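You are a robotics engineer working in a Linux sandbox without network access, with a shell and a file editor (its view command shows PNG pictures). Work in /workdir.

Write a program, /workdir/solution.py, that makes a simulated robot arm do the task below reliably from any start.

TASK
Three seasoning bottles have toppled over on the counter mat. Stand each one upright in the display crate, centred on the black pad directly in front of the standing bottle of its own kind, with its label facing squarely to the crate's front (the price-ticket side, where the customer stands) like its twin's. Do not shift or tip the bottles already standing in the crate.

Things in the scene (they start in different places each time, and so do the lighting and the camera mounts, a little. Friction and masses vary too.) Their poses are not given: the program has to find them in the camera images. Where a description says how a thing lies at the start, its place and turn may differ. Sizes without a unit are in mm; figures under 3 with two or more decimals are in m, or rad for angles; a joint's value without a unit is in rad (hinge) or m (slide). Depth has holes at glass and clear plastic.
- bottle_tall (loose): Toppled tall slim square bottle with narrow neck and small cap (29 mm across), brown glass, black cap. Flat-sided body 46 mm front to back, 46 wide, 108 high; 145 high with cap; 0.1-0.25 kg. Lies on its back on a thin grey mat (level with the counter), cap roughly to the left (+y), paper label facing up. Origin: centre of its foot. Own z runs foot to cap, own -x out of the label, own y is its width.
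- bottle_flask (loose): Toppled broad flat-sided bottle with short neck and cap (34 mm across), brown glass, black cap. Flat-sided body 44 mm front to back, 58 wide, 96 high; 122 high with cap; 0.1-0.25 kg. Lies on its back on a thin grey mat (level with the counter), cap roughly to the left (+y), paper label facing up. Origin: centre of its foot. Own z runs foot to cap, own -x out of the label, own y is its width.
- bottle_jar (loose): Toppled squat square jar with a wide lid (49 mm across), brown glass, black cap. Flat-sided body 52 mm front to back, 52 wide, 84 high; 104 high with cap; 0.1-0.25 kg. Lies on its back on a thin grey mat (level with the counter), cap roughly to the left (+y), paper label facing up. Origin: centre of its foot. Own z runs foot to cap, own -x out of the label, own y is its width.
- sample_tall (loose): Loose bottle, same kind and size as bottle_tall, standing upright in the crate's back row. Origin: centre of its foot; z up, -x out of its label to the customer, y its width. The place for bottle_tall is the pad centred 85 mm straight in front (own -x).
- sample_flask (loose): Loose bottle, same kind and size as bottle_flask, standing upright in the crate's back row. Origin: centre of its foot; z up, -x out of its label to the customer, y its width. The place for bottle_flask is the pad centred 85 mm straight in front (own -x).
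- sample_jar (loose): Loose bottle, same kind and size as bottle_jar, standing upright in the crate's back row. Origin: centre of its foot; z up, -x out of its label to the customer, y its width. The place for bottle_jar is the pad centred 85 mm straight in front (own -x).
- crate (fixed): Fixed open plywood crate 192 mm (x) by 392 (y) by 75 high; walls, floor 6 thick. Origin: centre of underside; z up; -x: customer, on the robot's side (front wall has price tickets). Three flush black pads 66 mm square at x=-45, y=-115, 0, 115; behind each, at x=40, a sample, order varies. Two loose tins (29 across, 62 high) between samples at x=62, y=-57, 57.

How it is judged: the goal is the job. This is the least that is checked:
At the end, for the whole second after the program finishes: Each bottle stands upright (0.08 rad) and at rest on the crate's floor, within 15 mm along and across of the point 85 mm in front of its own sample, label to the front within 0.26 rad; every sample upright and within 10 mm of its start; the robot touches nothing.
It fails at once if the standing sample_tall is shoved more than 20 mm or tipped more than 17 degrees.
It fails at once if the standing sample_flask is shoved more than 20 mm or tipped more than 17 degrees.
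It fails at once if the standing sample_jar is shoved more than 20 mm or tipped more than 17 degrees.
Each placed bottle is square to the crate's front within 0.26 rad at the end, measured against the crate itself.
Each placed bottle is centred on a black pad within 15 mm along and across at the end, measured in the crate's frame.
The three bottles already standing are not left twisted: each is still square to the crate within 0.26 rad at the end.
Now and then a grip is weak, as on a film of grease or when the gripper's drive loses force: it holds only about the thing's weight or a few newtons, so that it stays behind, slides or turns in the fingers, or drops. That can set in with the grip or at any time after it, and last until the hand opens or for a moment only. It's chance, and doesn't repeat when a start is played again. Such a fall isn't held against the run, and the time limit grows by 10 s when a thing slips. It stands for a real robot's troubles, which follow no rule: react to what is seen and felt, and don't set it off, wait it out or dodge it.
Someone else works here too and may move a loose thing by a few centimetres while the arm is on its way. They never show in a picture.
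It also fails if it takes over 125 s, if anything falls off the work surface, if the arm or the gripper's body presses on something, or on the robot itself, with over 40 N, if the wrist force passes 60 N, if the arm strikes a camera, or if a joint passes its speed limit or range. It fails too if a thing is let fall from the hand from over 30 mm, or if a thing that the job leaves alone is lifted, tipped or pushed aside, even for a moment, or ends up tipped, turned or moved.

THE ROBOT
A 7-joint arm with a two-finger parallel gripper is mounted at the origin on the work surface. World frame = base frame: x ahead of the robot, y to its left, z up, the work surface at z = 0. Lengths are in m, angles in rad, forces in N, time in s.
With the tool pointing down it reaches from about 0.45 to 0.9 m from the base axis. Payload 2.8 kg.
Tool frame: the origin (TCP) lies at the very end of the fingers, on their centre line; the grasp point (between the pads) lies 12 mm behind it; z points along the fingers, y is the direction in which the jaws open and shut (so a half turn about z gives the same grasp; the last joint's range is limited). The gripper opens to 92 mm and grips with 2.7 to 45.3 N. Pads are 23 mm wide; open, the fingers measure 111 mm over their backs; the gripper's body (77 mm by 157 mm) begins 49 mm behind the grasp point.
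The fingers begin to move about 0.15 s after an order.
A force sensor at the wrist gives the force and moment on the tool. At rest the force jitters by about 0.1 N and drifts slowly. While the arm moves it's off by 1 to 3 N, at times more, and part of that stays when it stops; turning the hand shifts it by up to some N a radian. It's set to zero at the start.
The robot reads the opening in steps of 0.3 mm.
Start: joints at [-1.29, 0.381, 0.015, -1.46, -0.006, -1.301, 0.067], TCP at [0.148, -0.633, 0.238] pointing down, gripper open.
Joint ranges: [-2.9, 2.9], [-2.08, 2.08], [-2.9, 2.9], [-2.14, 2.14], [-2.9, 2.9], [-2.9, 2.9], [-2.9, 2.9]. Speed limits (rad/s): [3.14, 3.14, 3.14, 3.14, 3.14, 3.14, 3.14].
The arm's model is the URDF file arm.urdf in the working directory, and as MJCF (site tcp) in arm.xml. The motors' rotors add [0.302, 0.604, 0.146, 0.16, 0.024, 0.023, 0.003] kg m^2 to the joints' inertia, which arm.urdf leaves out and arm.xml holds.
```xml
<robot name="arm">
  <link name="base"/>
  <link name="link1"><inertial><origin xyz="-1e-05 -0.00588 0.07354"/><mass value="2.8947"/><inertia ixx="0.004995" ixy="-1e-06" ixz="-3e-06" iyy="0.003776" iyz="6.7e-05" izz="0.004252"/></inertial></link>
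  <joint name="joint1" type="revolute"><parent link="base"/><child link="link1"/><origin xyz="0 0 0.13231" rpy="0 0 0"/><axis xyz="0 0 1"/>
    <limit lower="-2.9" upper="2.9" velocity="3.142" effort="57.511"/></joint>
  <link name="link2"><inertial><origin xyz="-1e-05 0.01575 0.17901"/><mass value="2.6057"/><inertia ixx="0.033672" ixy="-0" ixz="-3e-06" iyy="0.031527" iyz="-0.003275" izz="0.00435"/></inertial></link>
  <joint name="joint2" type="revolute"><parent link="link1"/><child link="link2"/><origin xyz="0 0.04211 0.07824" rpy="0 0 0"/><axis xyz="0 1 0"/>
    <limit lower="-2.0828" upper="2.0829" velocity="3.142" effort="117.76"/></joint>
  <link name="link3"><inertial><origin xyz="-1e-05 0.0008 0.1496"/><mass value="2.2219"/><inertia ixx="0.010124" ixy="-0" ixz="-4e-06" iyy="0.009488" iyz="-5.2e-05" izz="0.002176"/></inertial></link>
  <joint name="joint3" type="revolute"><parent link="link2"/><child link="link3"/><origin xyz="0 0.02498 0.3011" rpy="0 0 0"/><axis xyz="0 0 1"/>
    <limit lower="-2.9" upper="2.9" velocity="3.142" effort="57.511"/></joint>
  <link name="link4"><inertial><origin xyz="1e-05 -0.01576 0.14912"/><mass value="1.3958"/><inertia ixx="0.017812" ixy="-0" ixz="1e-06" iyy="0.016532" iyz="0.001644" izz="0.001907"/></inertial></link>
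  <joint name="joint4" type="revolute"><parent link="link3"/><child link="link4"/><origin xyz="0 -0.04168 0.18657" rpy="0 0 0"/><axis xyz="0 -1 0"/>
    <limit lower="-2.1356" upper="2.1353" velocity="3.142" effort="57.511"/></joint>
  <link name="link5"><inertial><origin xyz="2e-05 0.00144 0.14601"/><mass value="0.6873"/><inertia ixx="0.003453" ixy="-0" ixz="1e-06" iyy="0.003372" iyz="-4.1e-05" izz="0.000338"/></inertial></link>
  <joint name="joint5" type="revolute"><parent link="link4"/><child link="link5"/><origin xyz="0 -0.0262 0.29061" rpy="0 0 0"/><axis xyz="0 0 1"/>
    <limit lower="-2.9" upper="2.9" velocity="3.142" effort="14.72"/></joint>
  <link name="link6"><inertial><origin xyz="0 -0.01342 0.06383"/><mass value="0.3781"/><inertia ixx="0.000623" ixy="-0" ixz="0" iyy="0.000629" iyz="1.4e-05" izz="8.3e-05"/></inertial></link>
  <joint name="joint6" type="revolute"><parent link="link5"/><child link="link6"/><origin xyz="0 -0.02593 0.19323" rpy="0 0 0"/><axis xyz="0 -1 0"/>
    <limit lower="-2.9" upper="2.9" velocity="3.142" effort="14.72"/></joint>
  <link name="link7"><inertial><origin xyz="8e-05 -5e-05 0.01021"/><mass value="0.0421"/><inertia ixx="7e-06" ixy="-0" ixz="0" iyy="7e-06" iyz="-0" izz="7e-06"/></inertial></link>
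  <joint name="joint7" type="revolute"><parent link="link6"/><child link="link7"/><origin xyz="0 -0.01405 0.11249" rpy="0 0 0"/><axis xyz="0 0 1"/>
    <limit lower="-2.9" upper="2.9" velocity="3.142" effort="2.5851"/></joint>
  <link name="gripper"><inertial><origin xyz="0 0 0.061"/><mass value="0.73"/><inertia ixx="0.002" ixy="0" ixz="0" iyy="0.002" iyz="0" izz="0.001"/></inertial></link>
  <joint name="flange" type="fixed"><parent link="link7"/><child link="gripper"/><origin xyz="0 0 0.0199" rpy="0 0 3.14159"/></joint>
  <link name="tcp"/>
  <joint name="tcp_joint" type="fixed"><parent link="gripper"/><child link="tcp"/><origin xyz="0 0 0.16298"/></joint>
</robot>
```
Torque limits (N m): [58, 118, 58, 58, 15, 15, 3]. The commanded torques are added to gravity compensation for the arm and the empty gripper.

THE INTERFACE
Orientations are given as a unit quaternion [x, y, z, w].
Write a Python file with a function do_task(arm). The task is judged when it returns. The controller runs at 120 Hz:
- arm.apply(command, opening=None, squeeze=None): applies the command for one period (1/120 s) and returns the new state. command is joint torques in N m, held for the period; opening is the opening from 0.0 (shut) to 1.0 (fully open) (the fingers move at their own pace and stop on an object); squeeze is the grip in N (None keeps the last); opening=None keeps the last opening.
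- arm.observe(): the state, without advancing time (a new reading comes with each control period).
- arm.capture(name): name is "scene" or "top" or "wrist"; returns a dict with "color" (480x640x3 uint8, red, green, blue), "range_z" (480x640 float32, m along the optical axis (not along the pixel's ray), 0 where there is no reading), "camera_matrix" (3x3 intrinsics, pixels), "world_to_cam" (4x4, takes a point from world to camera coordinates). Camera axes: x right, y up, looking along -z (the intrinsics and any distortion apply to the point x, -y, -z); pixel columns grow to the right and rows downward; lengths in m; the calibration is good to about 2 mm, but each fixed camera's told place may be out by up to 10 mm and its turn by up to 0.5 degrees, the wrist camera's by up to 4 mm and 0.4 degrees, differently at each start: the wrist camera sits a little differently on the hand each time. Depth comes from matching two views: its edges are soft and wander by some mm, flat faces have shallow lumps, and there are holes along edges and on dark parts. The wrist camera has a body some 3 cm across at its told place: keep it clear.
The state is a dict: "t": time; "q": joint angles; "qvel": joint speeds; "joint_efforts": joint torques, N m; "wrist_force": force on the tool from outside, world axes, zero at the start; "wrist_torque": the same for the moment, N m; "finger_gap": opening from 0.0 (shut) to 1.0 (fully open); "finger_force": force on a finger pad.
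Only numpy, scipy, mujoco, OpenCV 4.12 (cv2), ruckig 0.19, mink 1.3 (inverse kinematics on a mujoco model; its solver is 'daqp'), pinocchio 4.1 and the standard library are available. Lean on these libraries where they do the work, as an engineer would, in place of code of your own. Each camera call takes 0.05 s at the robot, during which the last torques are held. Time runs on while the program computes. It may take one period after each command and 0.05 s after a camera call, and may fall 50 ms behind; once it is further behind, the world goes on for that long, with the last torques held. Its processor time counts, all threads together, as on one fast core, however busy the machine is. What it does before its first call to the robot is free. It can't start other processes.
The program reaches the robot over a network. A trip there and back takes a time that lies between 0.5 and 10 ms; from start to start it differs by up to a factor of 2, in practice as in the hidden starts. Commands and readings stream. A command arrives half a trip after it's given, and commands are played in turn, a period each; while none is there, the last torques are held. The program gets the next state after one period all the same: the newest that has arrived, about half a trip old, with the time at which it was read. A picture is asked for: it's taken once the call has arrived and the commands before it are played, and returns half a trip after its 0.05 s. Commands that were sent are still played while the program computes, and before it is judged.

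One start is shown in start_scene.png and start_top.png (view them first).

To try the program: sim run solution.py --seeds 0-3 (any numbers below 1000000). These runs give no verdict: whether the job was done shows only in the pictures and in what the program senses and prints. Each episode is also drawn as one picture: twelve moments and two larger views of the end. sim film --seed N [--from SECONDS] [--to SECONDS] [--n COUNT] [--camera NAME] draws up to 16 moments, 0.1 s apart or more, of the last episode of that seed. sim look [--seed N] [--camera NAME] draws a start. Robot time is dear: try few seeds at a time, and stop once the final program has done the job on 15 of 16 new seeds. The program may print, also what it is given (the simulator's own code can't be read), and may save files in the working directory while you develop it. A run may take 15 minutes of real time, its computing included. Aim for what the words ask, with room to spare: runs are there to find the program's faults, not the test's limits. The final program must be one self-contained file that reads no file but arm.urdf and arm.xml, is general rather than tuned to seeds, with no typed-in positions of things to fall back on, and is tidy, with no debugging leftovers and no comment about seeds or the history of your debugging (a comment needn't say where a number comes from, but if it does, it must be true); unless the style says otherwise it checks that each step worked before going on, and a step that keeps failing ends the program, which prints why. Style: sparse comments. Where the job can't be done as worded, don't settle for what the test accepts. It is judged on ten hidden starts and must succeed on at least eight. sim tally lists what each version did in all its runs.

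View /workdir/start_scene.png

View /workdir/start_top.png

```bash
cd /workdir; ls -la; cat arm.xml; sim --help; nproc
```

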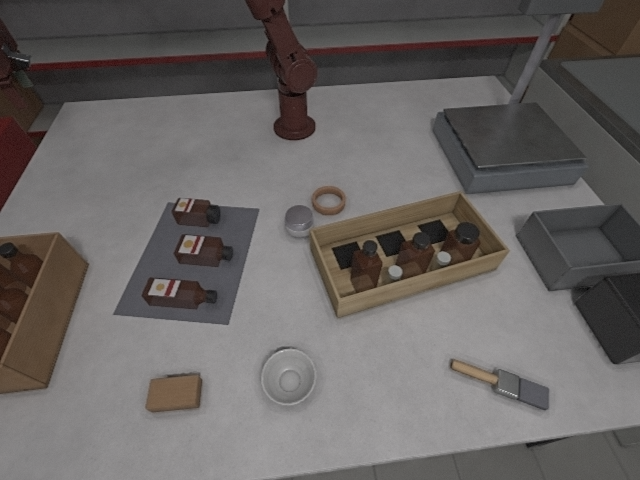

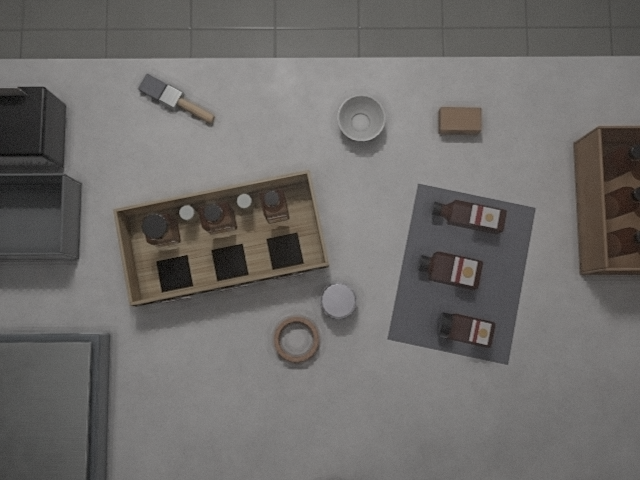

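```text
total 764
drwxr-xr-x  3 agent agent   4096 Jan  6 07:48 .
drwxr-xr-x 23 root  root    4096 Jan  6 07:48 ..
-rw-r--r--  1 agent agent   3458 Jan  1  1970 arm.urdf
-rw-r--r--  1 agent agent   2398 Jan  1  1970 arm.xml
drwxr-xr-x  2 agent agent   4096 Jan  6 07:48 pics
-rw-r--r--  1 agent agent 378576 Jan  1  1970 start_scene.png
-rw-r--r--  1 agent agent 377627 Jan  1  1970 start_top.png
<mujoco model="arm">
  <compiler angle="radian" eulerseq="XYZ"/>
  <worldbody>
    <body name="link1" pos="0 0 0.13231" euler="0 0 0">
      <joint name="joint1" axis="0 0 1" range="-2.9 2.9" armature="0.302"/>
      <inertial pos="-1e-05 -0.00588 0.07354" mass="2.8947" fullinertia="0.004995 0.003776 0.004252 -1e-06 -3e-06 6.7e-05"/>
      <body name="link2" pos="0 0.04211 0.07824" euler="0 0 0">
        <joint name="joint2" axis="0 1 0" range="-2.0828 2.0829" armature="0.604"/>
        <inertial pos="-1e-05 0.01575 0.17901" mass="2.6057" fullinertia="0.033672 0.031527 0.00435 -0 -3e-06 -0.003275"/>
        <body name="link3" pos="0 0.02498 0.3011" euler="0 0 0">
          <joint name="joint3" axis="0 0 1" range="-2.9 2.9" armature="0.146"/>
          <inertial pos="-1e-05 0.0008 0.1496" mass="2.2219" fullinertia="0.010124 0.009488 0.002176 -0 -4e-06 -5.2e-05"/>
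          <body name="link4" pos="0 -0.04168 0.18657" euler="0 0 0">
            <joint name="joint4" axis="0 -1 0" range="-2.1356 2.1353" armature="0.16"/>
            <inertial pos="1e-05 -0.01576 0.14912" mass="1.3958" fullinertia="0.017812 0.016532 0.001907 -0 1e-06 0.001644"/>
            <body name="link5" pos="0 -0.0262 0.29061" euler="0 0 0">
              <joint name="joint5" axis="0 0 1" range="-2.9 2.9" armature="0.024"/>
              <inertial pos="2e-05 0.00144 0.14601" mass="0.6873" fullinertia="0.003453 0.003372 0.000338 -0 1e-06 -4.1e-05"/>
              <body name="link6" pos="0 -0.02593 0.19323" euler="0 0 0">
                <joint name="joint6" axis="0 -1 0" range="-2.9 2.9" armature="0.0235"/>
                <inertial pos="0 -0.01342 0.06383" mass="0.3781" fullinertia="0.000623 0.000629 8.3e-05 -0 0 1.4e-05"/>
                <body name="link7" pos="0 -0.01405 0.11249" euler="0 0 0">
                  <joint name="joint7" axis="0 0 1" range="-2.9 2.9" armature="0.00266"/>
                  <inertial pos="8e-05 -5e-05 0.01021" mass="0.0421" fullinertia="7e-06 7e-06 7e-06 -0 0 -0"/>
                  <body name="gripper" pos="0 0 0.0199" euler="0 0 3.14159">
                    <inertial pos="0 0 0.061" mass="0.73" diaginertia="0.002 0.002 0.001"/>
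                    <site name="tcp" pos="0 0 0.16298"/>
                  </body>
                </body>
              </body>
            </body>
          </body>
        </body>
      </body>
    </body>
  </worldbody>
</mujoco>usage: sim [-h] {run,look,film,tally} ...

positional arguments:
  {run,look,film,tally}

options:
  -h, --help            show this help message and exit
4
```

```bash
cd /workdir; sim run -h; sim look -h; sim film -h; ls pics; for s in 1 2 3; do sim look --seed $s; done; sim look --seed 1 --camera wrist; ls pics
```

```text
usage: sim run [-h] [--seeds SEEDS] [--film] program

positional arguments:
  program

options:
  -h, --help     show this help message and exit
  --seeds SEEDS
  --film
usage: sim look [-h] [--seed SEED] [--camera CAMERA]

options:
  -h, --help       show this help message and exit
  --seed SEED
  --camera CAMERA
usage: sim film [-h] [--seed SEED] [--from START] [--to STOP] [--n N]
                [--camera CAMERA]

options:
  -h, --help       show this help message and exit
  --seed SEED
  --from START
  --to STOP
  --n N
  --camera CAMERA
picture: /workdir/pics/look_1.png
picture: /workdir/pics/look_2.png
picture: /workdir/pics/look_3.png
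picture: /workdir/pics/look_4.png
look_1.png
look_2.png
look_3.png
look_4.png
```

View /workdir/pics/look_1.png

View /workdir/pics/look_2.png

View /workdir/pics/look_3.png

View /workdir/pics/look_4.png

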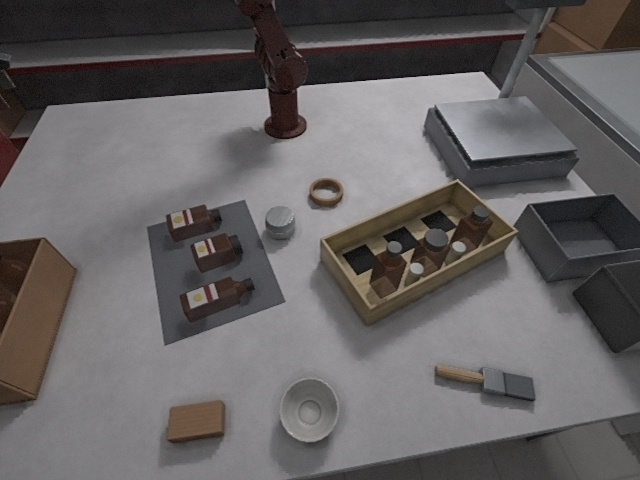

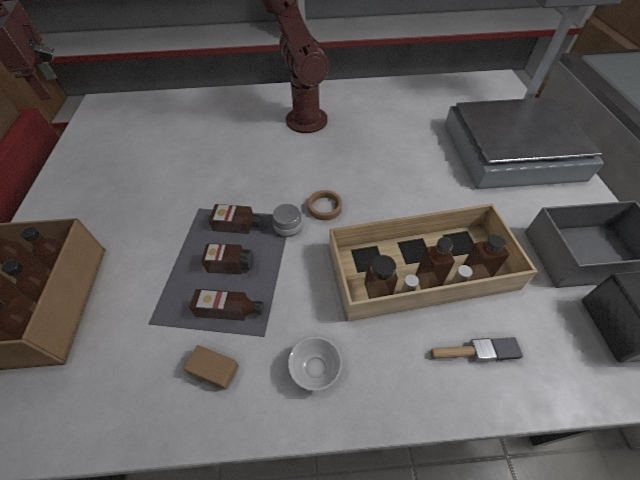

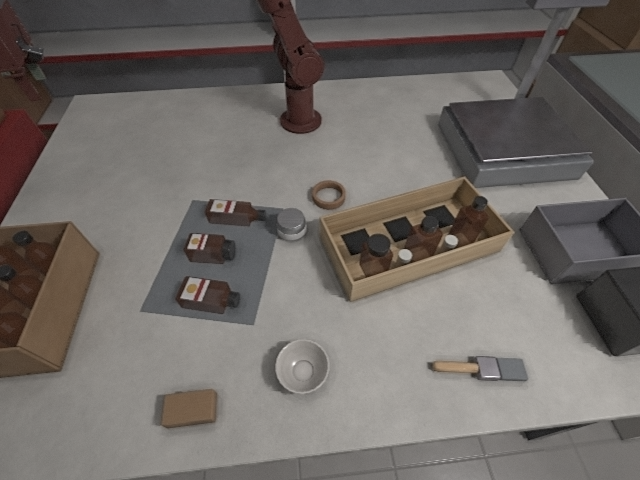

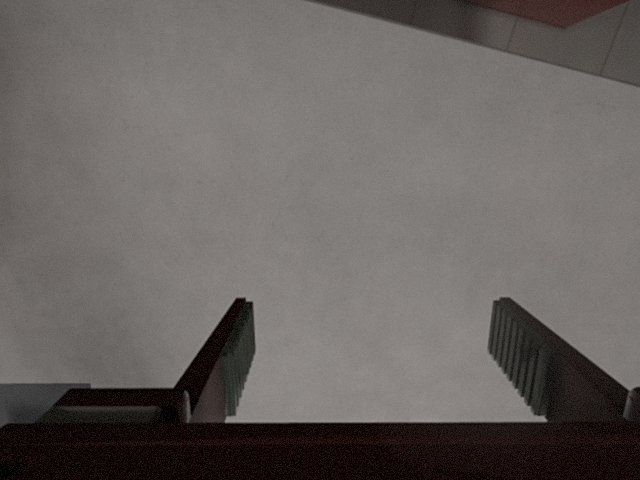

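```bash
cd /workdir; mkdir -p dev data; cat > dev/probe.py <<'E'
import numpy as np, pickle, time, mujoco
def do_task(arm):
    s=arm.observe(); print(s)
    out={'s':s}
    for n in ('top','scene','wrist'):
        out[n]=arm.capture(n); print(n,out[n]['camera_matrix'],np.linalg.inv(out[n]['world_to_cam']).round(4),out[n].keys())
    print(arm.observe())
    pickle.dump(out,open('data/probe.pkl','wb'))
E
sim run dev/probe.py --seeds 0; cat > dev/a.py <<'E'
import pickle,numpy as np,cv2,mujoco
np.set_printoptions(precision=4,suppress=True)
o=pickle.load(open('data/probe.pkl','rb'))
m=mujoco.MjModel.from_xml_path('arm.xml');d=mujoco.MjData(m);d.qpos[:]=o['s']['q'];mujoco.mj_forward(m,d)
T=np.eye(4);T[:3,:3]=d.site_xmat[0].reshape(3,3);T[:3,3]=d.site_xpos[0];print(T)
print(np.linalg.inv(T)@np.linalg.inv(o['wrist']['world_to_cam']))
ims=[]
for n in('top','scene'):
    c=o[n];K=c['camera_matrix'];z=c['range_z'];v,u=np.mgrid[:480,:640]
    P=np.stack([(u-K[0,2])/K[0,0]*z,-(v-K[1,2])/K[1,1]*z,-z],-1);W=np.linalg.inv(c['world_to_cam']);P=P@W[:3,:3].T+W[:3,3]
    h=cv2.applyColorMap(np.clip((P[...,2]+.02)/.17*255,0,255).astype('u1'),cv2.COLORMAP_JET);h[z==0]=0
    ims.append(np.hstack([c['color'][...,::-1],h]))
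    if n=='top':
        for px in[(175,272),(230,262),(284,251),(485,216),(465,270),(480,332),(339,300),(297,340),(361,118)]:print(px,P[px[1],px[0]])
cv2.imwrite('pics/a.png',np.vstack(ims))
E
python3 dev/a.py
```

```text
seed 0: ran (1.45 s)
  peaks (forces smoothed over 0.04 s; joint_speed as a share of its limit): {'wrist_N': 0.4, 'joint_speed': 0.02}
  printed:
    {'t': 0.0, 'q': array([-1.2910027 ,  0.38366071,  0.01768076, -1.46252875, -0.00311317,
           -1.2983246 ,  0.06811375]), 'qvel': array([-7.16163952e-04, -2.92484210e-04, -5.86865436e-04, -3.31190030e-05,
            3.39648336e-04,  1.07520158e-03,  1.15449940e-04]), 'joint_efforts': array([-7.00287585e-03, -2.09778791e+01, -1.06562418e+00,  9.76291115e+00,
           -5.36893496e-01, -1.68136886e-02,  6.82740812e-03]), 'wrist_force': array([0., 0., 0.]), 'wrist_torque': array([-0.00158176, -0.00102314, -0.00237922]), 'finger_force': 0.0, 'finger_gap': 0.999705175802577}
    top [[634.75969593   0.         322.94770038]
     [  0.         634.75969593 248.27754215]
     [  0.           0.           1.        ]] [[-0.0102  0.9929 -0.1186  0.3862]
     [-0.9999 -0.01    0.0025  0.0065]
     [ 0.0013  0.1186  0.9929  1.2868]
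     [ 0.      0.      0.      1.    ]] dict_keys(['color', 'range_z', 'camera_matrix', 'world_to_cam'])
    scene [[348.99161596   0.         318.94045056]
     [  0.         348.99161596 241.68886773]
     [  0.           0.           1.        ]] [[ 0.099  -0.8024  0.5886  0.9953]
     [ 0.9951  0.0753 -0.0647 -0.0349]
     [ 0.0075  0.5921  0.8058  0.6993]
     [ 0.      0.      0.      1.    ]] dict_keys(['color', 'range_z', 'camera_matrix', 'world_to_cam'])
    wrist [[400.65253586   0.         324.59951308]
     [  0.         400.65253586 243.77092878]
     [  0.           0.           1.        ]] [[-0.9738  0.2193  0.0597  0.1857]
     [-0.2272 -0.9353 -0.2712 -0.6964]
     [-0.0037 -0.2777  0.9607  0.3796]
     [ 0.      0.      0.      1.    ]] dict_keys(['color', 'range_z', 'camera_matrix', 'world_to_cam'])
    {'t': 0.15, 'q': array([-1.29099562,  0.38365754,  0.01767588, -1.46249218, -0.00311177,
           -1.29828233,  0.06809799]), 'qvel': array([ 0.00011843,  0.00082269,  0.00038449, -0.00042992,  0.00027843,
            0.00012383,  0.00072652]), 'joint_efforts': array([-3.40573840e-03, -2.12777167e+01, -8.42171495e-01,  1.00496010e+01,
           -4.12702333e-01, -1.00893684e-02,  6.44674844e-04]), 'wrist_force': array([0.16862707, 0.11965608, 0.05698747]), 'wrist_torque': array([-0.00396458, -0.00802557,  0.00212411]), 'finger_force': 0.0, 'finger_gap': 0.999705175802577}
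1 run
[[ 0.2269 -0.9739  0.0026  0.1493]
 [-0.9739 -0.2269  0.0038 -0.6324]
 [-0.0031 -0.0034 -1.      0.2353]
 [ 0.      0.      0.      1.    ]]
[[ 0.0003  0.9615  0.2747  0.0701]
 [ 1.     -0.0004  0.0001 -0.0214]
 [ 0.0002  0.2747 -0.9615 -0.1445]
 [ 0.      0.      0.      1.    ]]
(175, 272) [0.494  0.3034 0.004 ]
(230, 262) [0.5119 0.1902 0.0176]
(284, 251) [0.5301 0.0802 0.0426]
(485, 216) [ 0.6031 -0.3302  0.001 ]
(465, 270) [ 0.4922 -0.2845  0.0035]
(480, 332) [ 0.3672 -0.3108  0.0002]
(339, 300) [ 0.4339 -0.0279  0.0097]
(297, 340) [0.3554 0.0565 0.0176]
(361, 118) [ 0.812  -0.0789  0.0049]
```

View /workdir/pics/a.png

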